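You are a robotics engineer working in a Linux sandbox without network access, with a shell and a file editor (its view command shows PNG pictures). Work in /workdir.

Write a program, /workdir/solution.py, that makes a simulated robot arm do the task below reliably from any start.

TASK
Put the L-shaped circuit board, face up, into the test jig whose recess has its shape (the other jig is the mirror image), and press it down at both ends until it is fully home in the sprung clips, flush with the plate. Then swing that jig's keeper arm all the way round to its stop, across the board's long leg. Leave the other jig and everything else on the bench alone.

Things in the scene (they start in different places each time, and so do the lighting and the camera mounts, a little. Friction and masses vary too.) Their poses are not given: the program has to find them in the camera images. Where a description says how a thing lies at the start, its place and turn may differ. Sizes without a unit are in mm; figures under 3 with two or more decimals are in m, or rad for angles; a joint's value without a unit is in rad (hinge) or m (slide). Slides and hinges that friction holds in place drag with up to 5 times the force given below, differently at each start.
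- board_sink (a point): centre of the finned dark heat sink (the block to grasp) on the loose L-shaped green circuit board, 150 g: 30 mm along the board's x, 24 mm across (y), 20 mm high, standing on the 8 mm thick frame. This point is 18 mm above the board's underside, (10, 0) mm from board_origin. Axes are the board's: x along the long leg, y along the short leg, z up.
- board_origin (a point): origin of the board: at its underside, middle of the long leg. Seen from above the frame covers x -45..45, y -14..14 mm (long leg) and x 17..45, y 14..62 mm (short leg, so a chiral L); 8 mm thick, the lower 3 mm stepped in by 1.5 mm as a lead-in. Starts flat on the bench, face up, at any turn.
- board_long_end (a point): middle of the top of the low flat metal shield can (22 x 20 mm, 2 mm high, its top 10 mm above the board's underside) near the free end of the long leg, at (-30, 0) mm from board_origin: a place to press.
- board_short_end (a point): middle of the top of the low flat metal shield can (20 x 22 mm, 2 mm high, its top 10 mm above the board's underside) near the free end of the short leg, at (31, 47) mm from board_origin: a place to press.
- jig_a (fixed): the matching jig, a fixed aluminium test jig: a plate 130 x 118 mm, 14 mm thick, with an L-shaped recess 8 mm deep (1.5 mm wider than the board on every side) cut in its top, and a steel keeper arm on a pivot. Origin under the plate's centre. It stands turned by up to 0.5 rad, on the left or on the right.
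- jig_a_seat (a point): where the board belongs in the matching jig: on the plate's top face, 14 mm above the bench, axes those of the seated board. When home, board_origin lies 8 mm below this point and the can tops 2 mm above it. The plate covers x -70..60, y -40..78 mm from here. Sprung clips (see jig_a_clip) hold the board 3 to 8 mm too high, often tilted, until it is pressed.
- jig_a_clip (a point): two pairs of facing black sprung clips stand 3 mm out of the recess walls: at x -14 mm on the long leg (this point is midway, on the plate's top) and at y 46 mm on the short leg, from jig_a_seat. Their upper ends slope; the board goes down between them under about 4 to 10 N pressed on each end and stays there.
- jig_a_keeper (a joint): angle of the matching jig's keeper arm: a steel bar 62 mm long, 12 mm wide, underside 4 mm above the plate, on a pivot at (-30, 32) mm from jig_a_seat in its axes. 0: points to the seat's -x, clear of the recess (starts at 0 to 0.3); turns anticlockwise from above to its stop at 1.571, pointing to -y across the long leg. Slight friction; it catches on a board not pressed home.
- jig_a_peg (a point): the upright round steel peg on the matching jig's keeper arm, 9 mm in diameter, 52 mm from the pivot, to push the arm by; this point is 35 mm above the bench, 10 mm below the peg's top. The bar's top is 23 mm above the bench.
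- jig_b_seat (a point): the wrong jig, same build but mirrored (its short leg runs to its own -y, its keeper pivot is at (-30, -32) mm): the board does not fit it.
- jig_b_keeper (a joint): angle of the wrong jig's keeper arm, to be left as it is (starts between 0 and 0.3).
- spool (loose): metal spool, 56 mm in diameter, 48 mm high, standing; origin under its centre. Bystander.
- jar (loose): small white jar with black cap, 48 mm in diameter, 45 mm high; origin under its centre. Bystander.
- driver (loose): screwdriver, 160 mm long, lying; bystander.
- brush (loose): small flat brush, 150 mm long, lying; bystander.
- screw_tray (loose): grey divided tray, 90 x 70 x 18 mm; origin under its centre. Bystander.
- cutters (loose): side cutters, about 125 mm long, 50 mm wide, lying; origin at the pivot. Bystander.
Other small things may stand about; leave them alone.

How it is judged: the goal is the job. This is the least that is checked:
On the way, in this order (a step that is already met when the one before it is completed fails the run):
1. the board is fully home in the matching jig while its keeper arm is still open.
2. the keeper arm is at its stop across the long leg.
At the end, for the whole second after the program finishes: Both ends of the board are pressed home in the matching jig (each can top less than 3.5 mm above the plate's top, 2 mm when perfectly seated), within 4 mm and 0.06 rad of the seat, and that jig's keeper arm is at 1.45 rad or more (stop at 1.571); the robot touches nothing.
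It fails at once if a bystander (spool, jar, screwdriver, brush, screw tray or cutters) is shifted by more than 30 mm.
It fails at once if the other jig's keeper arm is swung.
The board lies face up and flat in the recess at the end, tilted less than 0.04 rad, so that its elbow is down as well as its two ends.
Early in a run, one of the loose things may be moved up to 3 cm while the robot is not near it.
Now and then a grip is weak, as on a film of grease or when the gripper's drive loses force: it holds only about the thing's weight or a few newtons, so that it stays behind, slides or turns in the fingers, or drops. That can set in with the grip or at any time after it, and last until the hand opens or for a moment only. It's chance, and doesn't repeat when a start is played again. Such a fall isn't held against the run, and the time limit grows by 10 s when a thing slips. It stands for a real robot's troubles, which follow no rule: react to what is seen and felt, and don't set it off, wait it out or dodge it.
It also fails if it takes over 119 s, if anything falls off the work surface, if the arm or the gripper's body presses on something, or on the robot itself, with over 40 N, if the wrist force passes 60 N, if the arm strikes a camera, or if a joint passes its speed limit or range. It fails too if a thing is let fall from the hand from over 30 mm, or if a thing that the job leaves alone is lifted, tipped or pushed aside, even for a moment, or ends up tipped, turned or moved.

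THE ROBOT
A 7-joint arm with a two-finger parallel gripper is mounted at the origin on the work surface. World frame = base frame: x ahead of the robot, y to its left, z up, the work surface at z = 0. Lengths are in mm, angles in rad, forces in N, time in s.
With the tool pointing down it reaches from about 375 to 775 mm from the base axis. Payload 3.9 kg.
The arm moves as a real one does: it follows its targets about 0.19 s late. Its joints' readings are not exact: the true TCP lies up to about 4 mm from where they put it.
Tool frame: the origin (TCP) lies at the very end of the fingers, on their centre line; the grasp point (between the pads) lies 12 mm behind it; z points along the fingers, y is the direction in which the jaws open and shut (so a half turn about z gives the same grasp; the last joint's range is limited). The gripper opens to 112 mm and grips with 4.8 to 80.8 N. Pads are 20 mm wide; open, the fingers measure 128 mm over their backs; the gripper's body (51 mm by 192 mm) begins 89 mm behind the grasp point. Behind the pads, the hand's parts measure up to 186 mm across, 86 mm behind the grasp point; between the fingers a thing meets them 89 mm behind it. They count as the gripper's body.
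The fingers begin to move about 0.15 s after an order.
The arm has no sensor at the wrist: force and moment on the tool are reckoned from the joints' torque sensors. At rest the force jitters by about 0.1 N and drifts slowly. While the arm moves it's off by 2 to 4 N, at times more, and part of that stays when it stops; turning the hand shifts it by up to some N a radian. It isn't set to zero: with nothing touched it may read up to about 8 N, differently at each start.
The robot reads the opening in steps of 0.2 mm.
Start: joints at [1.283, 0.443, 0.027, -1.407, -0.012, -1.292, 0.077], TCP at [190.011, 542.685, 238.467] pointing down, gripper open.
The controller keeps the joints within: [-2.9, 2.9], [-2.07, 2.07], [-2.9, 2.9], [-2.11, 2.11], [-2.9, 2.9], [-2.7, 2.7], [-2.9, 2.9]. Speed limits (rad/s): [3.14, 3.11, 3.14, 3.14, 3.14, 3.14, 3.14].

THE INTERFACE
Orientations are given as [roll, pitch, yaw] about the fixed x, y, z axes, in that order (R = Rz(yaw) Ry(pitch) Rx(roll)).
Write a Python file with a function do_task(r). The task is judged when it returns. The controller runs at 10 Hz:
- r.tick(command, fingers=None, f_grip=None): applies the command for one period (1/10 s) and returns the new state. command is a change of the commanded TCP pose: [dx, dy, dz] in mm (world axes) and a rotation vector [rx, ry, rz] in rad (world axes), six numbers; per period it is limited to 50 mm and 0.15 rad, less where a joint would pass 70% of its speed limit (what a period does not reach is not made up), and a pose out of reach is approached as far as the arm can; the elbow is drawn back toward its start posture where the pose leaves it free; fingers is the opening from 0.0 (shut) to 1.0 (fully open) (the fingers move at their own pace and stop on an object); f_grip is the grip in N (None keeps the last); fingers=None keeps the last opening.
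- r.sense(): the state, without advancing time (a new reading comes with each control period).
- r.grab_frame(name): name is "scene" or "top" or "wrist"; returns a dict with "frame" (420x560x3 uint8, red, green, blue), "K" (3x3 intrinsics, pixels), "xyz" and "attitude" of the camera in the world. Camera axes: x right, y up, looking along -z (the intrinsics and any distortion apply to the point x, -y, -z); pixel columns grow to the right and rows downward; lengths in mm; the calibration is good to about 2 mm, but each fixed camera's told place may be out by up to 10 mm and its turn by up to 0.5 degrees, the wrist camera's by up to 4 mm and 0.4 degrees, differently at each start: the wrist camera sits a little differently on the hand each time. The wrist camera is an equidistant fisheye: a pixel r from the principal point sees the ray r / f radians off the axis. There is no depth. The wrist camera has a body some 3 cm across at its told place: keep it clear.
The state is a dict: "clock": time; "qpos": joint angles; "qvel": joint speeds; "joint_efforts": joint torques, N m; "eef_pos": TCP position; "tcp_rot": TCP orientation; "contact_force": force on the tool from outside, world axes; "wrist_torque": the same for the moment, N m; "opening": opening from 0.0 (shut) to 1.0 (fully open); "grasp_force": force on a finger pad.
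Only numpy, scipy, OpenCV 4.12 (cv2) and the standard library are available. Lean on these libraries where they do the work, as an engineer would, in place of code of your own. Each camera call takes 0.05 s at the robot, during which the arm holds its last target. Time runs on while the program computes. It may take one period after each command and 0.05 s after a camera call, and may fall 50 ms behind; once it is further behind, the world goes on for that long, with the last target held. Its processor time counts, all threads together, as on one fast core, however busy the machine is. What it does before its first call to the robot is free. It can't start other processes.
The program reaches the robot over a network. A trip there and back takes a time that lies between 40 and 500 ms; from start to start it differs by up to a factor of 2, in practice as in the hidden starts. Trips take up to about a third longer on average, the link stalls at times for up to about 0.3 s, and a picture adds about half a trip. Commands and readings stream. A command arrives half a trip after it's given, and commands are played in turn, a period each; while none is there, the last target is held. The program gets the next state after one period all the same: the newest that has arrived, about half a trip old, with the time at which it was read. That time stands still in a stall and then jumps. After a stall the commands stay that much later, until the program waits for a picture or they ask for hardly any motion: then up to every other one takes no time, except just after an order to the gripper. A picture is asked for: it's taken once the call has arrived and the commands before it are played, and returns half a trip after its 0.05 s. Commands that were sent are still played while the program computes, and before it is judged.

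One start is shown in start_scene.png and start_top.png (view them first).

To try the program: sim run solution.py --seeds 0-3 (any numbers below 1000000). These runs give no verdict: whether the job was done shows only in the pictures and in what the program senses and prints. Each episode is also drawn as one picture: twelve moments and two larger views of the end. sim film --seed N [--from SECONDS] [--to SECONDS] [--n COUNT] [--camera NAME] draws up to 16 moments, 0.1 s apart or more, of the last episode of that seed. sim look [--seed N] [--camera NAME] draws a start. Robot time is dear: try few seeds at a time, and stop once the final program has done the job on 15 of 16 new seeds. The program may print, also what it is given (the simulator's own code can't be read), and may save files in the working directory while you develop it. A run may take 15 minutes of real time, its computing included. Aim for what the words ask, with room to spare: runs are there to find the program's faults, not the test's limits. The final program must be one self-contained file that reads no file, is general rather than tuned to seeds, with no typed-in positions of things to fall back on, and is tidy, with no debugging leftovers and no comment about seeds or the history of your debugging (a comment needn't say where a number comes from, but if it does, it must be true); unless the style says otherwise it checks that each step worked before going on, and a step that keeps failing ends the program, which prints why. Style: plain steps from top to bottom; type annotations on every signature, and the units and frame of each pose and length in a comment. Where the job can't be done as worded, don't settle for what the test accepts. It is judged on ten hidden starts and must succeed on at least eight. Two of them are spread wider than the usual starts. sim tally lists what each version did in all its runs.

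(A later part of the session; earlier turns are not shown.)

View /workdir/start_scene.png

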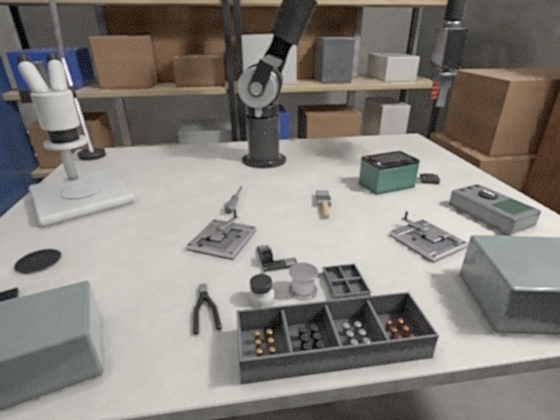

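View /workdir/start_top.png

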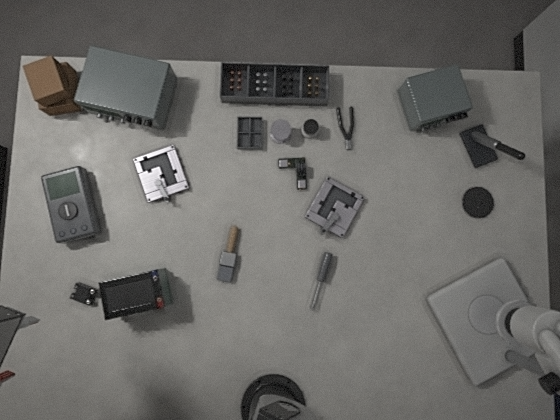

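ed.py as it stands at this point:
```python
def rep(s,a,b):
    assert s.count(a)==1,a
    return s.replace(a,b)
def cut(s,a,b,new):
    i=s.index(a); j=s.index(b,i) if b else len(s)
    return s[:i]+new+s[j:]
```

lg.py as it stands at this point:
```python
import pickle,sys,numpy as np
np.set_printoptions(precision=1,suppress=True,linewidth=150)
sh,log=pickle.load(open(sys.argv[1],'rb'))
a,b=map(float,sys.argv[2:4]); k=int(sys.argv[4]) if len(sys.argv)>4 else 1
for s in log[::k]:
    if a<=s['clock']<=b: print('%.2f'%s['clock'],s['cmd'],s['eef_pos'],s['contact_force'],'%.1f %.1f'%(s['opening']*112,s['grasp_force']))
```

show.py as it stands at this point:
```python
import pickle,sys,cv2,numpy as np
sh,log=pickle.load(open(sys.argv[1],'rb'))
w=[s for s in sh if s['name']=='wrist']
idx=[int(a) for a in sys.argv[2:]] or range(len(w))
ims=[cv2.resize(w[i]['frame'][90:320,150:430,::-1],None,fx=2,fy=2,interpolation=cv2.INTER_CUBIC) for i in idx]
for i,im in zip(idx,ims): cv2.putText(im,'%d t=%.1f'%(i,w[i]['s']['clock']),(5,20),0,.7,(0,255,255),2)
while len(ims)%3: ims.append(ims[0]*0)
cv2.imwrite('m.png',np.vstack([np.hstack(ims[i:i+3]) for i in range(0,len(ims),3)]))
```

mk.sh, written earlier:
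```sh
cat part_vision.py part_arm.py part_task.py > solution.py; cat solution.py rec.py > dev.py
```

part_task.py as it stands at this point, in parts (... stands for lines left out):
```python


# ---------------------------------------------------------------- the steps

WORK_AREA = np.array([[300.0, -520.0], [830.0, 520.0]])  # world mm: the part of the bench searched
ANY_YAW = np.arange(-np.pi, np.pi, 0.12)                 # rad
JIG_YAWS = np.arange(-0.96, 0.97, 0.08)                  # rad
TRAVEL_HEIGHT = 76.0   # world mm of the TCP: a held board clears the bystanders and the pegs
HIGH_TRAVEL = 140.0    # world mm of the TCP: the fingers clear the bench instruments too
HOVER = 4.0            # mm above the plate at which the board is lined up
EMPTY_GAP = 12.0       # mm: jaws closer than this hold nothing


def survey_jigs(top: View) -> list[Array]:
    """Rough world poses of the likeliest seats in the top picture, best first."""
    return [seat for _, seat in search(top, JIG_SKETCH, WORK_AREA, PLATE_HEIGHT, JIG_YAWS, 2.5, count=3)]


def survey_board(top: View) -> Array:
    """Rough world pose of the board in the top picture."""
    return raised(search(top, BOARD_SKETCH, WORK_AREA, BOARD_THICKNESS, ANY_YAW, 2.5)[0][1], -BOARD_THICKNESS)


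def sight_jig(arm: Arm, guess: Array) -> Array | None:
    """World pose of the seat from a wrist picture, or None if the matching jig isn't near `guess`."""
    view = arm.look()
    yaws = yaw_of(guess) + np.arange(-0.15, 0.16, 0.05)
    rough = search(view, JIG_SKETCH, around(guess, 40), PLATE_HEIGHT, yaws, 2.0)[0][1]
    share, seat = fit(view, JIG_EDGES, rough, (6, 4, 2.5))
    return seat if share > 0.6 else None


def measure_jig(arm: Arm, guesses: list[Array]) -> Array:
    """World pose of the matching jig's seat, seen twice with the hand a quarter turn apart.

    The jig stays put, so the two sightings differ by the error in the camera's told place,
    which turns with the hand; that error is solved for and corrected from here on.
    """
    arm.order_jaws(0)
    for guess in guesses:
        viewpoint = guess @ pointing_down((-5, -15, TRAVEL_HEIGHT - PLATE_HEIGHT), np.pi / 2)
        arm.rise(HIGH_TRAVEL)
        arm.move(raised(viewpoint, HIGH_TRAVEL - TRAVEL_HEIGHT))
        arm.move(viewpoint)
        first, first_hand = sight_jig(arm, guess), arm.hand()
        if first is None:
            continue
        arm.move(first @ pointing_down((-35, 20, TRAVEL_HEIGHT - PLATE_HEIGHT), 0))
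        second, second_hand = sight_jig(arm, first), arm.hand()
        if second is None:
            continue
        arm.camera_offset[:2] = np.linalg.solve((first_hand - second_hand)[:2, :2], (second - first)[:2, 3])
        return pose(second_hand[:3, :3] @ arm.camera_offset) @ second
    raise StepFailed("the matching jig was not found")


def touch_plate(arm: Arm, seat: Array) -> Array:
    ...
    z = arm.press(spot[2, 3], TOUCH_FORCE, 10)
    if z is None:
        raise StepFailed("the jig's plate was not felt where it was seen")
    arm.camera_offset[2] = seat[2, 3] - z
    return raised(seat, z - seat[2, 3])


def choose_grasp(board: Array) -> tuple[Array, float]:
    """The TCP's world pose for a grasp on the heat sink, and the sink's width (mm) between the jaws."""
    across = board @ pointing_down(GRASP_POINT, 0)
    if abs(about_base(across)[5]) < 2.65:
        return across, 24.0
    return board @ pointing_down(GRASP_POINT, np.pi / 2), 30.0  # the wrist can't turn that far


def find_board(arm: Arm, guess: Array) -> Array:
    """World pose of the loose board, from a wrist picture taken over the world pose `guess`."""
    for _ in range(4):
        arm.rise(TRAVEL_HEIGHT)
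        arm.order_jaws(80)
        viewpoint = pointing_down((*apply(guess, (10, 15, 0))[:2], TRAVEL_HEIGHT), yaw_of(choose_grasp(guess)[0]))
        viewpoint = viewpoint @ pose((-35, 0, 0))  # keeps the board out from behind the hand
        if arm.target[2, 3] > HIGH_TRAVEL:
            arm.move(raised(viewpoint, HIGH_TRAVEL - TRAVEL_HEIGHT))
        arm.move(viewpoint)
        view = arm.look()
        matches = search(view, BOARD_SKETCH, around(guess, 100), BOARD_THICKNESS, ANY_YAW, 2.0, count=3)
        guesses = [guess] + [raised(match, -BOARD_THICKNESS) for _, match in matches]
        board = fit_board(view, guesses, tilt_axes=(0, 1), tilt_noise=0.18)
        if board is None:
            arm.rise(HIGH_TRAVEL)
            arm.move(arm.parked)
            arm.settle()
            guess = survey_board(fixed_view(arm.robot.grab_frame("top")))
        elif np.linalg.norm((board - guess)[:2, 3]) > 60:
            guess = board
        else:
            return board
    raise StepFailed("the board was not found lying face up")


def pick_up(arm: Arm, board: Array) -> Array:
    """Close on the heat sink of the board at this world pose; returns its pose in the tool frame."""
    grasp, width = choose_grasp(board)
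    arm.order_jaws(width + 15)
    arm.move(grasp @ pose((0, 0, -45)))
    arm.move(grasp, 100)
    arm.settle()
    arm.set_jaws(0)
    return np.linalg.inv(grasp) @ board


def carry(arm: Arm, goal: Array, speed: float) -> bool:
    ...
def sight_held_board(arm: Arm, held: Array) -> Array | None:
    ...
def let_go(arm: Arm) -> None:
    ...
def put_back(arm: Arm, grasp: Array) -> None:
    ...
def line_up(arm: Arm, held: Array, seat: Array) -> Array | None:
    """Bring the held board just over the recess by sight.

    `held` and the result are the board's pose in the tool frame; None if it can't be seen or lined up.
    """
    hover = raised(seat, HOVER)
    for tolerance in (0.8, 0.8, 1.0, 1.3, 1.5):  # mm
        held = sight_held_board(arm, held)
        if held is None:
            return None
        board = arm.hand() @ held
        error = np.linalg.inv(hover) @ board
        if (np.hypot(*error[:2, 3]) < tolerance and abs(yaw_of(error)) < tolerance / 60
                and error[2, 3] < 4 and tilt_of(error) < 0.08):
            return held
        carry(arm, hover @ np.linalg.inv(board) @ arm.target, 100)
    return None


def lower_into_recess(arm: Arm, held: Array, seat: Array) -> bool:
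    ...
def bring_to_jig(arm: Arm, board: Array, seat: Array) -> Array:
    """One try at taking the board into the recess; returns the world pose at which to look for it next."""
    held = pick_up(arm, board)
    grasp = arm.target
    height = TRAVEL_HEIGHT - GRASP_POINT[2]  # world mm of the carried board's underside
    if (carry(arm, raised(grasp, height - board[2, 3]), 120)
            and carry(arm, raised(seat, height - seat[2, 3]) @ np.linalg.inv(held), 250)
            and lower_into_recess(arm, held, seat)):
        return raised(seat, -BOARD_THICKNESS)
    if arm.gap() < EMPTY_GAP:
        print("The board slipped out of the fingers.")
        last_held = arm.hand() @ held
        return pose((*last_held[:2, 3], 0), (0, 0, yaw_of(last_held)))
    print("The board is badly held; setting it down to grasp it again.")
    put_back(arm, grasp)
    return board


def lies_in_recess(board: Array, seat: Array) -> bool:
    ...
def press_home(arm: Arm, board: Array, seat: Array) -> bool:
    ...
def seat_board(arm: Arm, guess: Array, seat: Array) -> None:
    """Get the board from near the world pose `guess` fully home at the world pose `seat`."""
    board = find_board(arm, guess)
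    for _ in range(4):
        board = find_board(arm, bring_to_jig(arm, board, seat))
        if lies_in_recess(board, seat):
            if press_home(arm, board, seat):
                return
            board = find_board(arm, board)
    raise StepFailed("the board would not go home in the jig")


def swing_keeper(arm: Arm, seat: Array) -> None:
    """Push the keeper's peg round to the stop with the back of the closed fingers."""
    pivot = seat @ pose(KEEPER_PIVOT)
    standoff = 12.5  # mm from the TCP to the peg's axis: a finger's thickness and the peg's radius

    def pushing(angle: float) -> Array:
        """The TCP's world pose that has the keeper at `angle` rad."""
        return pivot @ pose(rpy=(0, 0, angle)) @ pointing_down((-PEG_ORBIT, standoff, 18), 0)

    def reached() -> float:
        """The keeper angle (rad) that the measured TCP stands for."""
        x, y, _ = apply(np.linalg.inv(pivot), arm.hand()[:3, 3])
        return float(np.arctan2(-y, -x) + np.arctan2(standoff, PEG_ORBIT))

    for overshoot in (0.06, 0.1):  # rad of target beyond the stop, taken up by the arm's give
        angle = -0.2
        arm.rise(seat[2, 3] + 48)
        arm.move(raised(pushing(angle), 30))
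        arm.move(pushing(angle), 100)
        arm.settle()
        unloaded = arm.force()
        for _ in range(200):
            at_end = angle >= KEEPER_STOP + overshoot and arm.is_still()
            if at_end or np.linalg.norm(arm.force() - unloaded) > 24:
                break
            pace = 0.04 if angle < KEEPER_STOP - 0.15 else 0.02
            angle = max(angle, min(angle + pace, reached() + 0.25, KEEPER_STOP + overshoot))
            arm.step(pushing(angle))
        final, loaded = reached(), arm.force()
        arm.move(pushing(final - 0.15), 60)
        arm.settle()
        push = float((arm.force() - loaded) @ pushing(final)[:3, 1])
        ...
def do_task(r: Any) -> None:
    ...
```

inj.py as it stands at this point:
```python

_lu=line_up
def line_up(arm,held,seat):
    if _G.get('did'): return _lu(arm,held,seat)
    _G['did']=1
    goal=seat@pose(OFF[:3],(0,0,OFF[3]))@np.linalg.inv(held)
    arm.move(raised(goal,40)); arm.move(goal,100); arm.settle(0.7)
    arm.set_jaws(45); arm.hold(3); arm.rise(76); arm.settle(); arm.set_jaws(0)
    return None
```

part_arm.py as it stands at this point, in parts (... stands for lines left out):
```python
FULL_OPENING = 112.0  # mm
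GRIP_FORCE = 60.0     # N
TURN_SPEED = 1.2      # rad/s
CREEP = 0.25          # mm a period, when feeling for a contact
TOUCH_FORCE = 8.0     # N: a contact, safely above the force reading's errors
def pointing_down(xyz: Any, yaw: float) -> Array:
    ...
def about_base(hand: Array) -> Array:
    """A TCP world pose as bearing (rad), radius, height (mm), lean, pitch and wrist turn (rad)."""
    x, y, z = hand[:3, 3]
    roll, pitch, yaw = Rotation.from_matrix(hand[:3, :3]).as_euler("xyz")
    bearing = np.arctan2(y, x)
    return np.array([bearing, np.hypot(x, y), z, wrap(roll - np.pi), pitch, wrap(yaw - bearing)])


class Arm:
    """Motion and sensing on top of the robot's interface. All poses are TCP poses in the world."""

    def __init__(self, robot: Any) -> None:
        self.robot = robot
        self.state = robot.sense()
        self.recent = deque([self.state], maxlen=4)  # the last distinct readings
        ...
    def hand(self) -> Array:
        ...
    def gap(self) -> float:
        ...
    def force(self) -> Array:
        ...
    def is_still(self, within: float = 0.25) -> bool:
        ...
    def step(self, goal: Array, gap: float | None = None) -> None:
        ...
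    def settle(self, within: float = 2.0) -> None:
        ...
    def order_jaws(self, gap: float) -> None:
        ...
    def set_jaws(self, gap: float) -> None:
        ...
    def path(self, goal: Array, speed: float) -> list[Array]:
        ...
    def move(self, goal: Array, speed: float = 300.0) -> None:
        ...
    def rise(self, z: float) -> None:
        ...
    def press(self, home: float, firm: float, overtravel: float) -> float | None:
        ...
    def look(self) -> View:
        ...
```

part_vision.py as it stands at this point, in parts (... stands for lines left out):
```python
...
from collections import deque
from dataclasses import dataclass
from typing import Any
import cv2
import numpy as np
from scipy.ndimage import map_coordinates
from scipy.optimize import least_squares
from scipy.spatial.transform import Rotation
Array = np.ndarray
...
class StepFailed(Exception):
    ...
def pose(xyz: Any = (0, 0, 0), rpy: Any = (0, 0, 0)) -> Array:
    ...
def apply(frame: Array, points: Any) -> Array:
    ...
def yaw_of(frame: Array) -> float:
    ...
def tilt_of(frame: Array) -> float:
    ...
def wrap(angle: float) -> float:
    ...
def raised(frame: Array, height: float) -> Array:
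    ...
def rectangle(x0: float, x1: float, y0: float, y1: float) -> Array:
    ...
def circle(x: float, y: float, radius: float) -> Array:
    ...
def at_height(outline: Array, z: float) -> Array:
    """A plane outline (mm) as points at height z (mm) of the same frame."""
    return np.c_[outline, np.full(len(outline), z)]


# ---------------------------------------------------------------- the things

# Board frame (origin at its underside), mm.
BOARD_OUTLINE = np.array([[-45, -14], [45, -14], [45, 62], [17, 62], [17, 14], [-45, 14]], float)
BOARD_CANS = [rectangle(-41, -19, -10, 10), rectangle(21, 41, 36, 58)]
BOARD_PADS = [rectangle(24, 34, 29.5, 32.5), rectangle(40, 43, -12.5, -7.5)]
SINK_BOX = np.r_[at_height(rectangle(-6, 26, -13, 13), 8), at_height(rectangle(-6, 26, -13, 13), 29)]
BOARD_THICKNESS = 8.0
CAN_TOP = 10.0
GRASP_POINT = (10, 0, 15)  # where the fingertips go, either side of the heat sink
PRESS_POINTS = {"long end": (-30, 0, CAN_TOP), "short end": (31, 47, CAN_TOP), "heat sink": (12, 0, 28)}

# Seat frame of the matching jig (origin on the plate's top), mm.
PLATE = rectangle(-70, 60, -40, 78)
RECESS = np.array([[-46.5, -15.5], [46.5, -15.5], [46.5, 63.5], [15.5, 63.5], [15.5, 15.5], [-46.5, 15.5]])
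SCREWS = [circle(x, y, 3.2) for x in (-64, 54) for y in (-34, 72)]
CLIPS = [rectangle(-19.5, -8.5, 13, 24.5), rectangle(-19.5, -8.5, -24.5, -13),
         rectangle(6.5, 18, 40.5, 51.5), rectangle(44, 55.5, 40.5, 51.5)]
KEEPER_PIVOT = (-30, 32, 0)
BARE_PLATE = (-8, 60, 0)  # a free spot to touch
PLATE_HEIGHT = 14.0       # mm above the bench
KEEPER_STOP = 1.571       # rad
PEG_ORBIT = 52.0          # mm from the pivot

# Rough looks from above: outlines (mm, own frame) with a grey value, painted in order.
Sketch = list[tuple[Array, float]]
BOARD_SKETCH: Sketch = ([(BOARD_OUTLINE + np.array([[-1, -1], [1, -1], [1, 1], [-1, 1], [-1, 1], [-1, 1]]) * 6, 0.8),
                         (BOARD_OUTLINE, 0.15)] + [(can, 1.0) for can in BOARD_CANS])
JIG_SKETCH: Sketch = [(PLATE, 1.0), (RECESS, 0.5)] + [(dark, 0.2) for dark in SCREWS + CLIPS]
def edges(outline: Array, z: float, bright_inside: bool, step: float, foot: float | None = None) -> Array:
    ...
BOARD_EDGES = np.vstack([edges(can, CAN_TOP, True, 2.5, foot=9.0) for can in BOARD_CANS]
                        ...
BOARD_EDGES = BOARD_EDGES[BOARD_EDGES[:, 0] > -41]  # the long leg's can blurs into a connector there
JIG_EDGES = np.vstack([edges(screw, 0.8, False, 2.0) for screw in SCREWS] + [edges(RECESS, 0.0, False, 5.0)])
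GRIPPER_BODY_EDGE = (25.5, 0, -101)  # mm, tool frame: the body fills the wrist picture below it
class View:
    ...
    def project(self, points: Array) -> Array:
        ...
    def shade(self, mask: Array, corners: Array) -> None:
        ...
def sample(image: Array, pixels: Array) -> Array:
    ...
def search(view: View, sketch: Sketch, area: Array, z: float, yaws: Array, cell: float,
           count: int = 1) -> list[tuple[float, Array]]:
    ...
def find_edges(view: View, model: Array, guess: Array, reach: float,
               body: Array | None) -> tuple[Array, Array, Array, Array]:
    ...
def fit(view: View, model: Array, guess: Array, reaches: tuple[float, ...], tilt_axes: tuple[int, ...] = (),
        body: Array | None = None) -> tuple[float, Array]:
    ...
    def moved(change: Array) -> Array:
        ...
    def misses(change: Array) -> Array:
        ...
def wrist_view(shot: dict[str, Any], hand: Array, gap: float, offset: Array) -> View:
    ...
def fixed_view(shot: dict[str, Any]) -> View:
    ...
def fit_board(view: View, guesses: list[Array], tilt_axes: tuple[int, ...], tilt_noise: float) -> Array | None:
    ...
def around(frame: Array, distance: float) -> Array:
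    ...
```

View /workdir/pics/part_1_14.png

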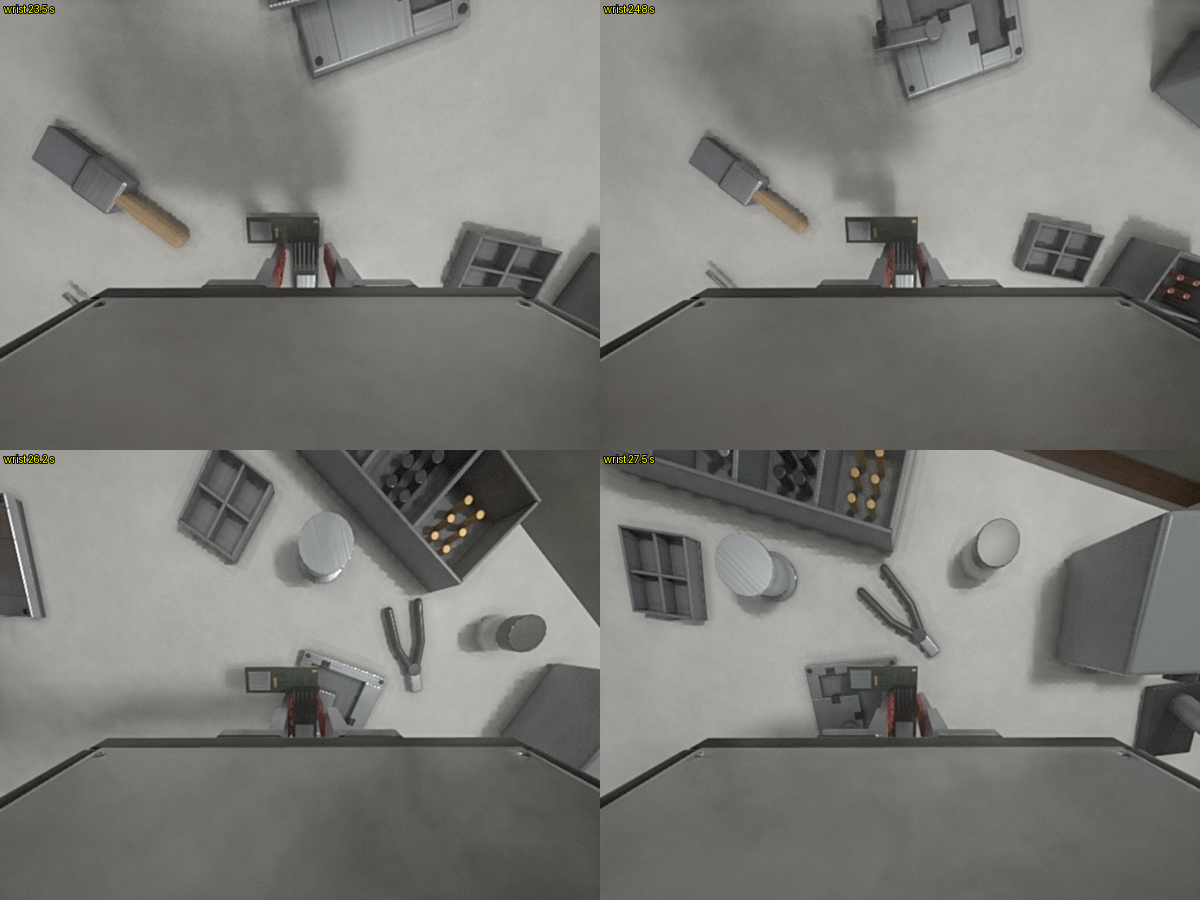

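```bash
cd /workdir; python3 - <<'E'
from ed import *
s=open('part_task.py').read()
s=rep(s,'''        carry(arm, hover @ np.linalg.inv(board) @ arm.target, 100)
''','''        halt = 8 if error[2, 3] > 16 else 0  # mm short, in case the board slides on the long way down
        carry(arm, raised(hover, halt) @ np.linalg.inv(board) @ arm.target, 100)
''')
s=rep(s,"(0.8, 0.8, 1.0, 1.3, 1.5)","(0.8, 0.8, 0.9, 1.1, 1.3, 1.5)")
s=rep(s,"TRAVEL_HEIGHT = 76.0","TRAVEL_HEIGHT = 79.0")
open('part_task.py','w').write(s)
E
sed -i 's/arm.hold(3); //; s/    goal=seat@pose/    held=sight_held_board(arm,held)\n    goal=seat@pose/' inj.py; sh mk.sh
i=0; for o in "(0.5,0.5,3,0)" "(6,-9,4,0.12)" "(10,-45,4,-0.1)"; do (cat dev.py; echo "OFF=$o"; cat inj.py) > inj$i.py; sim run inj$i.py --seeds $((12+i)) | tee o$i.txt; i=$((i+1)); done
```

```text
seed 12: ran (74.51 s, 2.1 s of it while the program computed)
  peaks (forces smoothed over 0.04 s; joint_speed as a share of its limit): {'wrist_N': 17.45, 'joint_speed': 0.33}
  printed:
      7.2 sight_jig [ 484.94 -409.01   16.27    0.      0.     -0.31] best 0.95
     10.6 sight_jig [ 486.53 -409.9    16.3     0.      0.     -0.31] best 0.97
       off [-1.08  0.72  0.81]
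     16.8 touch_plate [ 485.28 -410.26   15.48    0.      0.     -0.31] 
     22.4 find_board [ 603.8  -116.8     2.25    0.      0.      1.95] best 1.00
     30.6 sight_held_board [ 0.07 -0.31 48.75  0.    0.   -0.  ] best 1.00
    The board slipped out of the fingers.
     39.2 find_board [ 1.34 -0.18 -3.62  0.    0.    0.03] best 1.00
    Heights above home, mm: {'long end': 0.3, 'short end': 0.1, 'heat sink': 0.1}
    Keeper pushed to 1.57 rad with 11 N.
    Done: the board is home and the keeper is at its stop.
    d/run_17992225921.pkl
seed 12 drawn, picture: /workdir/pics/film_19_12.png
1 run
seed 13: ran (86.71 s, 2.84 s of it while the program computed)
  peaks (forces smoothed over 0.04 s; joint_speed as a share of its limit): {'wrist_N': 19.09, 'joint_speed': 0.33}
  printed:
      6.2 sight_jig [ 615.72 -239.58   15.52    0.      0.     -0.23] best 0.96
      9.3 sight_jig [ 613.02 -241.59   15.36    0.      0.     -0.23] best 0.96
       off [-0.21 -2.38 -0.24]
     15.1 touch_plate [ 613.35 -239.22   15.59    0.      0.     -0.23] 
     20.4 find_board [578.33 -79.87   3.39   0.     0.     1.19] best 0.99
     28.0 sight_held_board [-0.76  0.47 47.71  0.    0.   -0.01] best 1.00
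    The board slipped out of the fingers.
     35.7 find_board [ 5.91 -7.88  2.22  0.    0.    0.11] best 1.00
     41.2 sight_held_board [-1.25 -0.03 47.81  0.    0.   -0.02] best 1.00
     43.1 sight_held_board [ 0.36 -0.07 11.9   0.    0.    0.  ] best 0.98
     44.6 sight_held_board [-0.07 -0.04  3.94  0.    0.   -0.  ] best 0.98
     52.6 find_board [ 1.17 -0.09 -2.89  0.    0.    0.01] best 1.00
    Heights above home, mm: {'long end': 0.3, 'short end': 0.1, 'heat sink': 0.1}
    Keeper pushed to 1.57 rad with 9 N.
    Done: the board is home and the keeper is at its stop.
    d/run_17992226885.pkl
seed 13 drawn, picture: /workdir/pics/film_20_13.png
1 run
seed 14: ran (97.46 s, 3.61 s of it while the program computed)
  peaks (forces smoothed over 0.04 s; joint_speed as a share of its limit): {'wrist_N': 18.26, 'joint_speed': 0.33}
  printed:
      5.9 sight_jig [ 641.21 -146.94   14.76    0.      0.      0.37] best 0.93
      9.1 sight_jig [ 638.9  -146.83   14.76    0.      0.      0.37] best 0.94
       off [ 1.52 -0.56 -0.77]
     15.1 touch_plate [ 640.11 -145.76   15.53    0.      0.      0.37] 
     21.1 find_board [526.85  67.38   2.22   0.     0.     1.91] best 0.99
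     28.4 sight_held_board [-0.3  -0.34 48.2   0.    0.   -0.  ] best 1.00
    The board slipped out of the fingers.
     37.1 find_board [ 666.1  -181.78   15.88    0.      0.      0.28] best 1.00
    The board slipped out of the fingers.
     43.1 find_board [ 663.56 -181.73   14.8     0.      0.      0.28] best 1.00
    The board slipped out of the fingers.
     49.1 find_board [ 660.66 -181.84   15.68    0.      0.      0.28] best 1.00
     54.9 sight_held_board [-0.5  -0.02 48.95  0.    0.   -0.  ] best 1.00
     56.8 sight_held_board [-0.03 -0.45 11.82  0.    0.   -0.  ] best 1.00
     58.3 sight_held_board [0.19 0.23 4.03 0.   0.   0.  ] best 1.00
     67.2 find_board [ 0.84  0.45 -7.53  0.    0.    0.01] best 1.00
    Heights above home, mm: {'long end': 0.0, 'short end': 0.1, 'heat sink': 0.1}
    Keeper pushed to 1.57 rad with 11 N.
    Done: the board is home and the keeper is at its stop.
    d/run_17992227913.pkl
seed 14 drawn, picture: /workdir/pics/film_21_14.png
1 run
```

```bash
cd /workdir; python3 lg.py d/run_17992227913.pkl 38.3 41.5; echo; python3 lg.py d/run_17992227913.pkl 44.8 47.5; echo; python3 lg.py d/run_17992226885.pkl 46.5 51 2; python3 lg.py d/run_17992226885.pkl 55 60 2; sim film --seed 14 --from 38.8 --to 41 --n 8 --camera wrist
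```

```text
38.38 [ 675.7 -179.    40.6] [ 675.5 -178.5   71.4] [1.8 1.  0. ] 39.1 0.0
38.48 [ 675.7 -179.    34.6] [ 677.9 -179.    65.7] [2.6 1.3 1. ] 39.1 0.0
38.58 [ 675.7 -179.    31.6] [ 677.2 -178.5   56. ] [1.5 2.4 1. ] 39.1 0.0
38.67 [ 675.7 -179.    30.9] [ 676.6 -178.1   47.6] [1.6 0.4 0.1] 39.1 0.0
38.77 [ 675.7 -179.    30.9] [ 676.3 -177.8   40.1] [ 1.9 -0.9 -2.9] 39.1 0.0
38.88 [ 675.7 -179.    30.9] [ 676.1 -177.6   34.9] [ 0.4  0.8 -1. ] 39.1 0.0
38.98 [ 675.7 -179.    30.9] [ 676.2 -177.6   32.8] [ 0.2 -0.6 -1.4] 39.1 0.0
39.08 [ 675.7 -179.    30.9] [ 676.3 -177.6   32. ] [ 0.1 -0.6 -1.8] 39.1 0.0
39.18 [ 675.7 -179.    30.9] [ 676.4 -177.7   31.8] [ 0.4 -0.2 -1.2] 39.1 0.0
39.28 [ 675.7 -179.    30.9] [ 676.1 -178.4   31.8] [ 1.3 -0.4 -0.5] 39.1 0.0
39.38 [ 675.7 -179.    30.9] [ 676.  -178.7   31.7] [ 1.1 -0.5 -0.5] 39.1 0.0
39.48 [ 675.7 -179.    30.9] [ 675.9 -178.8   31.6] [ 1.3 -0.1 -0.4] 39.1 0.0
39.58 [ 675.7 -179.    30.9] [ 675.9 -178.7   31.6] [ 1.6 -0.4 -0.5] 39.1 0.0
39.67 [ 675.7 -179.    30.9] [ 675.8 -179.    31.6] [ 1.7 -0.7 -0.2] 34.8 0.0
39.78 [ 675.7 -179.    30.9] [ 675.8 -179.    31.6] [ 1.8 -0.8 -0.9] 23.4 60.1
39.88 [ 675.7 -179.    31.7] [ 675.8 -179.    31.6] [ 1.8 -0.5 -0.3] 23.4 60.0
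39.98 [ 675.7 -179.    34.9] [ 675.8 -179.    31.6] [ 1.7 -0.4 -0.4] 23.9 10.7
40.08 [ 675.7 -179.    41.3] [ 675.8 -179.    31.6] [ 1.7 -0.4 -0.5] 23.9 5.2
40.18 [ 675.7 -179.    50.1] [ 675.8 -179.    31.6] [ 1.7 -0.3 -0.5] 23.9 5.2
40.27 [ 675.7 -179.    59.8] [ 675.8 -179.    31.6] [ 2.5 -0.2 -0.4] 23.9 5.2
40.38 [ 675.7 -179.    68.6] [ 672.8 -178.5   32.1] [ 2.3  1.  -1.2] 23.9 5.2
40.48 [ 675.7 -179.    75. ] [ 672.  -178.8   39.9] [ 0.9  2.1 -2.5] 23.9 5.1
40.58 [ 675.7 -179.    78.2] [ 673.8 -179.7   51.5] [1.3 0.9 0.4] 6.4 0.0
40.68 [ 675.7 -179.    78.2] [ 674.8 -180.3   62.5] [1.2 0.2 0.5] 0.7 0.0
40.77 [ 674.  -178.9   78.2] [ 675.6 -179.5   70.2] [ 1.3  1.9 -0.4] 0.5 0.0
40.88 [ 667.4 -178.2   78.4] [ 676.  -179.1   75.9] [2.6 3.1 0. ] 0.5 0.0
40.98 [ 655.8 -177.1   78.6] [ 675.7 -179.3   77.9] [ 1.6  3.  -0.6] 5.4 0.0
41.08 [ 644.2 -175.9   78.8] [ 675.8 -179.7   79.6] [3.1 3.  0.5] 17.0 0.0
41.18 [ 637.6 -175.2   79. ] [ 671.1 -177.3   79.8] [ 2.4  1.1 -0.7] 29.4 0.0
41.27 [ 636. -175.   79.] [ 663.6 -174.8   79.1] [ 2.3  1.1 -2.5] 40.7 0.0
41.38 [ 636. -175.   79.] [ 653.3 -174.6   79.8] [ 0.4  1.2 -2.3] 53.3 0.0
41.48 [ 636. -175.   79.] [ 644.9 -174.6   80.7] [ 1.5  2.8 -1.7] 65.8 0.0

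44.83 [ 673.2 -178.9   29.8] [ 673.9 -177.3   38.5] [ 0.8  1.1 -1. ] 39.1 0.0
44.93 [ 673.2 -178.9   29.8] [ 673.8 -177.2   33.8] [ 1.6  2.  -0.4] 39.1 0.0
45.03 [ 673.2 -178.9   29.8] [ 673.8 -177.1   31.6] [ 1.6  3.5 -0.4] 39.1 0.0
45.13 [ 673.2 -178.9   29.8] [ 673.9 -177.1   30.8] [ 1.4  4.3 -0. ] 39.1 0.0
45.23 [ 673.2 -178.9   29.8] [ 673.8 -177.9   30.8] [1.3 3.7 0.1] 39.1 0.0
45.33 [ 673.2 -178.9   29.8] [ 673.5 -178.4   30.7] [0.8 4.1 0.5] 39.1 0.0
45.43 [ 673.2 -178.9   29.8] [ 673.5 -178.5   30.6] [1.2 3.8 0.7] 39.1 0.0
45.53 [ 673.2 -178.9   29.8] [ 673.4 -178.6   30.5] [1.  3.6 0.7] 39.1 0.0
45.63 [ 673.2 -178.9   29.8] [ 673.4 -178.7   30.5] [1.2 3.3 0.7] 39.1 0.0
45.73 [ 673.2 -178.9   29.8] [ 673.3 -178.7   30.4] [1.2 3.3 0.7] 33.9 0.0
45.83 [ 673.2 -178.9   29.8] [ 673.3 -178.8   30.4] [1.3 3.9 1. ] 23.4 60.1
45.93 [ 673.2 -178.9   30.6] [ 673.3 -178.8   30.5] [1.1 3.6 0.9] 23.4 60.0
46.02 [ 673.2 -178.9   33.9] [ 673.3 -178.8   30.4] [1.2 3.6 1. ] 23.9 14.2
46.13 [ 673.2 -178.9   40.5] [ 673.3 -178.8   30.5] [1.1 3.6 1.1] 23.9 6.7
46.23 [ 673.2 -178.9   49.5] [ 673.3 -178.8   30.5] [1.2 3.6 1.1] 23.9 6.6
46.33 [ 673.2 -178.9   59.3] [ 673.3 -178.8   30.5] [2.2 3.3 0.5] 23.9 6.6
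46.43 [ 673.2 -178.9   68.3] [ 669.9 -178.3   31.4] [-0.1  1.4 -1.5] 23.9 6.6
46.53 [ 673.2 -178.9   74.9] [ 669.6 -178.7   39.1] [ 0.7  3.1 -2.9] 23.9 6.6
46.63 [ 673.2 -178.9   78.2] [ 671.4 -179.6   51. ] [ 0.3  0.8 -1.8] 7.1 0.0
46.73 [ 673.2 -178.9   78.2] [ 672.3 -180.4   62.2] [ 1.2  0.8 -0.9] 0.9 0.0
46.83 [ 671.5 -178.8   78.2] [ 672.7 -180.7   70.7] [1.3 2.3 0.4] 0.5 0.0
46.93 [ 664.9 -178.2   78.4] [ 673.1 -180.3   75.9] [ 0.7  1.2 -1.5] 0.5 0.0
47.03 [ 653.3 -177.    78.6] [ 673.  -179.9   77.9] [ 0.4  0.8 -1.4] 5.4 0.0
47.12 [ 641.8 -175.8   78.8] [ 673.3 -179.8   79.4] [ 1.5 -0.  -1. ] 16.1 0.0
47.23 [ 635.2 -175.1   79. ] [ 668.5 -177.3   79.7] [ 2.6 -0.5 -0.8] 29.4 0.0
47.33 [ 633.5 -174.9   79. ] [ 660.2 -174.6   79.1] [ 3.2  1.4 -0.1] 41.9 0.0
47.43 [ 633.5 -174.9   79. ] [ 650.1 -174.5   79.8] [ 1.   1.  -0.4] 54.5 0.0

46.58 [ 624.  -241.4   30.3] [ 624.  -241.5   31.8] [ 4.4  5.2 -0.5] 23.4 59.6
46.78 [ 624.  -241.4   29.8] [ 624.1 -241.5   31.3] [ 5.1  4.9 -0.2] 23.4 59.6
46.98 [ 624.  -241.4   29.3] [ 624.3 -241.    30.8] [5.4 5.2 0.3] 23.4 59.6
47.18 [ 624.  -241.4   28.8] [ 624.3 -241.1   30.4] [4.7 5.1 1.2] 23.4 59.6
47.38 [ 624.  -241.4   28.3] [ 624.3 -241.1   29.9] [4.3 4.9 1.4] 23.4 59.6
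47.58 [ 624.  -241.4   27.8] [ 624.3 -241.1   29.4] [4.  5.  1.5] 23.4 59.6
47.78 [ 624.  -241.4   27.3] [ 624.3 -241.1   28.8] [4.  4.4 2. ] 23.4 59.6
47.98 [ 624.  -241.4   26.8] [ 624.2 -241.1   28.3] [3.5 3.9 2.5] 23.4 59.6
48.18 [ 624.  -241.4   26.3] [ 624.3 -241.    27.8] [3.7 4.5 3.5] 23.4 59.5
48.38 [ 624.  -241.4   25.8] [ 624.3 -241.    27.5] [4.  5.  4.1] 23.4 59.5
48.58 [ 624.  -241.4   25.3] [ 624.3 -241.1   27.2] [3.1 5.3 7.6] 23.4 59.4
48.78 [ 624.  -241.4   24.8] [ 624.2 -241.2   27. ] [ 2.1  4.6 10. ] 23.4 59.3
48.98 [ 624.  -241.4   24.3] [ 624.3 -241.2   26.8] [ 1.3  5.5 12.4] 23.4 59.3
49.18 [ 624.  -241.4   28.3] [ 624.2 -241.2   26.7] [ 0.5  5.  14.7] 23.4 59.3
49.38 [ 624.  -241.4   28.3] [ 624.2 -241.2   26.6] [-0.   4.7 15.9] 23.4 59.2
49.58 [ 624.  -241.4   28.3] [ 624.1 -241.4   26.4] [3.  4.3 2.1] 30.3 0.0
49.78 [ 624.  -241.4   29.3] [ 624.1 -241.4   26.5] [3.2 4.3 2.7] 37.9 0.0
49.98 [ 624.  -241.4   42. ] [ 623.1 -241.1   26.5] [2.8 4.7 2.9] 37.9 0.0
50.18 [ 624.  -241.4   65.3] [ 621.2 -240.2   29.5] [1.4 6.4 0.9] 37.9 0.0
50.38 [ 624.  -241.4   77.9] [ 623.4 -240.6   48.7] [1.4 7.3 1.3] 37.9 0.0
50.58 [ 624.  -241.4   79. ] [ 624.4 -241.9   70. ] [1.9 7.4 0.7] 37.9 0.0
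50.78 [ 617.5 -236.6   79. ] [ 624.3 -241.4   78.3] [2.9 6.5 1.5] 37.9 0.0
50.98 [ 599.  -223.6   79. ] [ 624.1 -240.8   80.5] [2.9 7.3 1.5] 56.6 0.0
55.03 [ 584.1 -232.5   26.4] [ 583.9 -232.1   27.2] [0.2 6.6 1.2] 0.5 0.0
55.23 [ 584.1 -232.5   25.9] [ 583.6 -231.9   26.9] [1.  6.3 0.4] 0.5 0.0
55.43 [ 584.1 -232.5   25.4] [ 583.3 -231.9   26.4] [1.4 5.2 0.1] 0.5 0.0
55.63 [ 584.1 -232.5   24.9] [ 583.3 -231.8   25.8] [1.7 5.5 0.4] 0.5 0.0
55.83 [ 584.1 -232.5   24.4] [ 583.2 -231.8   25.3] [1.1 5.2 0.3] 0.5 0.0
56.03 [ 584.1 -232.5   23.9] [ 584.1 -232.2   25.3] [1.3 5.6 0.2] 0.5 0.0
56.23 [ 584.1 -232.5   23.4] [ 584.2 -232.2   24.9] [2.  5.8 0. ] 0.5 0.0
56.43 [ 584.1 -232.5   22.9] [ 584.3 -232.2   24.4] [1.4 5.9 0.3] 0.5 0.0
56.63 [ 584.1 -232.5   22.4] [ 584.3 -232.2   23.9] [1.7 5.8 0.5] 0.5 0.0
56.83 [ 584.1 -232.5   21.9] [ 584.3 -232.2   23.5] [1.5 5.3 0.5] 0.5 0.0
57.03 [ 584.1 -232.5   21.4] [ 584.3 -232.2   23. ] [1.6 5.7 1.3] 0.5 0.0
57.23 [ 584.1 -232.5   20.9] [ 584.3 -232.2   22.5] [2.  5.6 2.3] 0.5 0.3
57.43 [ 584.1 -232.5   20.4] [ 584.3 -232.2   22. ] [1.4 5.9 2.2] 0.5 0.3
57.63 [ 584.1 -232.5   19.9] [ 584.3 -232.2   21.5] [1.7 6.1 2.3] 0.5 0.4
57.83 [ 584.1 -232.5   19.4] [ 584.3 -232.3   21. ] [1.9 6.2 2.3] 0.5 0.4
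58.03 [ 584.1 -232.5   18.9] [ 584.3 -232.3   20.5] [1.2 6.  2.2] 0.5 0.5
58.23 [ 584.1 -232.5   18.4] [ 584.3 -232.2   20. ] [1.2 6.1 2.9] 0.5 0.5
58.43 [ 584.1 -232.5   17.9] [ 584.4 -232.2   19.5] [0.6 5.8 2.7] 0.5 0.6
58.63 [ 584.1 -232.5   17.4] [ 584.4 -232.1   19.1] [-0.1  6.6  3.4] 0.5 1.0
58.83 [ 584.1 -232.5   16.9] [ 584.4 -232.1   18.7] [-0.9  7.3  4.6] 0.5 1.5
59.03 [ 584.1 -232.5   16.4] [ 584.7 -232.2   18.2] [-0.1  7.5  6.5] 0.5 2.5
59.23 [ 584.1 -232.5   15.9] [ 584.7 -232.1   18. ] [-0.5  8.1  8.6] 0.5 3.5
59.43 [ 584.1 -232.5   19.4] [ 584.7 -232.1   17.8] [-1.1  8.8 11.3] 0.5 4.9
59.63 [ 584.1 -232.5   23.9] [ 584.8 -232.    17.6] [-1.4  9.   9.8] 0.5 4.3
59.83 [ 584.1 -232.5   40. ] [ 584.7 -232.    17.6] [0.1 7.8 8.4] 0.5 3.5
picture: /workdir/pics/part_2_14.png
```

```bash
cd /workdir; python3 - <<'E'
from ed import *
s=open('part_arm.py').read()
s=rep(s,'''class Arm:''','''def wrist_turn(hand: Array) -> float:
    """How far (rad) the last joint is from the middle of its range at this TCP world pose."""
    return float(abs(about_base(hand)[5]))


class Arm:''')
open('part_arm.py','w').write(s)
s=open('part_task.py').read()
s=rep(s,'''def sight_jig(''','''def viewpoint(thing: Array, centre: tuple[float, float], heading: float) -> Array:
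    """TCP world pose, at world `heading` (rad), showing the wrist camera a thing clear of the hand.

    `thing` is its world pose and `centre` its middle (mm, own frame).
    """
    x, y, _ = apply(thing, (*centre, 0))
    return pointing_down((x, y, TRAVEL_HEIGHT), heading) @ pose((-33, 0, 0))


def sight_jig(''')
s=rep(s,'''        viewpoint = guess @ pointing_down((-5, -15, TRAVEL_HEIGHT - PLATE_HEIGHT), np.pi / 2)
        arm.rise(HIGH_TRAVEL)
        arm.move(raised(viewpoint, HIGH_TRAVEL - TRAVEL_HEIGHT))
        arm.move(viewpoint)
''','''        sideways = min((viewpoint(guess, PLATE_CENTRE, yaw_of(guess) + turn) for turn in (np.pi / 2, -np.pi / 2)),
                       key=wrist_turn)
        arm.rise(HIGH_TRAVEL)
        arm.move(raised(sideways, HIGH_TRAVEL - TRAVEL_HEIGHT))
        arm.move(sideways)
''')
s=rep(s,"arm.move(first @ pointing_down((-35, 20, TRAVEL_HEIGHT - PLATE_HEIGHT), 0))","arm.move(viewpoint(first, PLATE_CENTRE, yaw_of(first)))")
s=cut(s,"def choose_grasp","        view = arm.look()\n        matches",'''def choose_grasp(board: Array, seat: Array) -> tuple[Array, float]:
    """A grasp on the heat sink that the wrist can turn to both at the board and at the seat (world poses).

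    Returns the TCP's world pose and the sink's width (mm) between the jaws.
    """
    def overreach(option: tuple[float, float]) -> float:
        grip = pointing_down(GRASP_POINT, option[0])
        return max(wrist_turn(board @ grip), wrist_turn(seat @ grip), EASY_TURN)

    heading, width = min(GRASPS, key=overreach)
    return board @ pointing_down(GRASP_POINT, heading), width


def find_board(arm: Arm, guess: Array, seat: Array) -> Array:
    """World pose of the loose board, from a wrist picture taken over the world pose `guess`."""
    for _ in range(4):
        arm.rise(TRAVEL_HEIGHT)
        arm.order_jaws(80)
        over_board = viewpoint(guess, BOARD_CENTRE, yaw_of(choose_grasp(guess, seat)[0]))
        if arm.target[2, 3] > HIGH_TRAVEL:
            arm.move(raised(over_board, HIGH_TRAVEL - TRAVEL_HEIGHT))
        arm.move(over_board)
''')
s=rep(s,'''def pick_up(arm: Arm, board: Array) -> Array:''','''def pick_up(arm: Arm, board: Array, seat: Array) -> Array:''')
s=rep(s,"choose_grasp(board)\n","choose_grasp(board, seat)\n")
s=rep(s,"pick_up(arm, board)\n","pick_up(arm, board, seat)\n")
s=rep(s,"find_board(arm, guess)\n    for _ in range(4):","find_board(arm, guess, seat)\n    for _ in range(6):")
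s=rep(s,"find_board(arm, bring_to_jig(arm, board, seat))","find_board(arm, bring_to_jig(arm, board, seat), seat)")
s=rep(s,"find_board(arm, board)\n","find_board(arm, board, seat)\n")
s=rep(s,"halt = 8 if error[2, 3] > 16","halt = 10 if error[2, 3] > 18")
s=rep(s,"EMPTY_GAP = 12.0 ","EASY_TURN = 2.65       # rad: a wrist turn comfortably inside the joint's range\nEMPTY_GAP = 12.0 ")
s=rep(s,'''    def pushing(angle: float) -> Array:''','''    halfway = pivot @ pointing_down((-PEG_ORBIT, 0, 0), KEEPER_STOP / 2)
    flip = np.pi if wrist_turn(halfway) > np.pi / 2 else 0.0  # the other finger, to spare the wrist

    def pushing(angle: float) -> Array:''')
s=rep(s,"standoff, 18), 0)","standoff, 18), flip)")
s=rep(s,"radius\n\n    halfway","radius\n    halfway")
s=rep(s,"@ pushing(final)[:3, 1])","@ seat[:3, 0])  # at the stop the push is along the seat's x")
open('part_task.py','w').write(s)
s=open('part_vision.py').read()
s=rep(s,"PRESS_POINTS =","GRASPS = [(0.0, 24.0), (np.pi / 2, 30.0), (np.pi, 24.0)]  # hand's heading (rad), sink's width; best first\nPRESS_POINTS =")
s=rep(s,"BOARD_THICKNESS = 8.0\n","BOARD_CENTRE = (10, 15)\nBOARD_THICKNESS = 8.0\n")
s=rep(s,"KEEPER_PIVOT =","PLATE_CENTRE = (-5, 19)\nKEEPER_PIVOT =")
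open('part_vision.py','w').write(s)
E
sh mk.sh
(cat dev.py; echo "OFF=(10,-64,4,-0.05)"; cat inj.py; cat <<'E'
_fb=fit_board
def fit_board(*a,**k):
    if not _G.get('fb'): _G['fb']=1; return None
    return _fb(*a,**k)
E
) > inj0.py
(cat dev.py; cat <<'E'
GRASPS=GRASPS[::-1]
_sh=sight_held_board
def sight_held_board(*a):
    if not _G.get('sh'): _G['sh']=1; a[0].settle(); return None
    return _sh(*a)
E
) > inj1.py
sim run inj0.py --seeds 15 | tee o.txt; sim run inj1.py --seeds 9 | tee -a o.txt; python3 show.py $(grep -o 'd/run.*pkl' o.txt | head -1)
```

View /workdir/m.png

```text
seed 15: ran (93.87 s, 4.01 s of it while the program computed)
  peaks (forces smoothed over 0.04 s; joint_speed as a share of its limit): {'wrist_N': 24.93, 'joint_speed': 0.38}
  printed:
      5.3 sight_jig [594.26 224.1   16.38   0.     0.    -0.44] best 0.93
      8.9 sight_jig [598.93 226.35  16.54   0.     0.    -0.44] best 0.96
       off [0.46 3.7  0.84]
     15.2 touch_plate [597.76 222.8   15.7    0.     0.    -0.44] 
     29.5 find_board [486.21 108.08   1.57   0.     0.    -0.08] best 1.00
     36.7 sight_held_board [ 0.48 -0.01 49.64  0.    0.   -0.01] best 1.00
    The board slipped out of the fingers.
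     44.5 find_board [581.46 160.83   7.77   0.41   0.01  -0.51] best 0.95
     51.4 sight_held_board [-1.06 -0.36 45.34  0.    0.   -0.01] best 0.97
     53.3 sight_held_board [-0.01  0.1  14.79  0.    0.    0.  ] best 0.95
     55.0 sight_held_board [-0.   -0.02  3.99  0.    0.   -0.  ] best 0.97
     63.8 find_board [ 0.68  0.31 -7.03  0.    0.    0.01] best 1.00
    Heights above home, mm: {'long end': 0.1, 'short end': 0.0, 'heat sink': -0.1}
    Keeper pushed to 1.58 rad with 20 N.
    Done: the board is home and the keeper is at its stop.
    d/run_17992229512.pkl
seed 15 drawn, picture: /workdir/pics/film_22_15.png
1 run
seed 9: ran (107.19 s, 2.7 s of it while the program computed)
  peaks (forces smoothed over 0.04 s; joint_speed as a share of its limit): {'wrist_N': 19.19, 'joint_speed': 0.35}
  printed:
      6.8 sight_jig [ 480.37 -318.71   15.04    0.      0.      0.29] best 0.94
     10.8 sight_jig [ 483.   -319.74   14.95    0.      0.      0.29] best 0.94
       off [-0.28 -1.93 -0.32]
     16.8 touch_plate [ 482.18 -317.98   15.27    0.      0.      0.29] 
     23.2 find_board [579.98 -65.8    1.13   0.     0.     1.95] best 1.00
    The board is badly held; setting it down to grasp it again.
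     49.5 find_board [580.54 -65.89   0.99   0.     0.     1.95] best 1.00
     57.5 sight_held_board [-0.48  0.59 49.38  0.    0.   -0.  ] best 0.78
     60.6 sight_held_board [-0.27 -0.07 14.49  0.    0.   -0.  ] best 0.78
     62.8 sight_held_board [-0.26  0.24  3.2  -0.    0.   -0.  ] best 0.75
     72.0 find_board [ 0.25 -0.27 -7.07  0.    0.    0.  ] best 1.00
    Heights above home, mm: {'long end': 0.1, 'short end': 0.1, 'heat sink': 0.2}
    Keeper pushed to 1.57 rad with 15 N.
    Done: the board is home and the keeper is at its stop.
    d/run_17992230610.pkl
seed 9 drawn, picture: /workdir/pics/film_23_9.png
1 run
```

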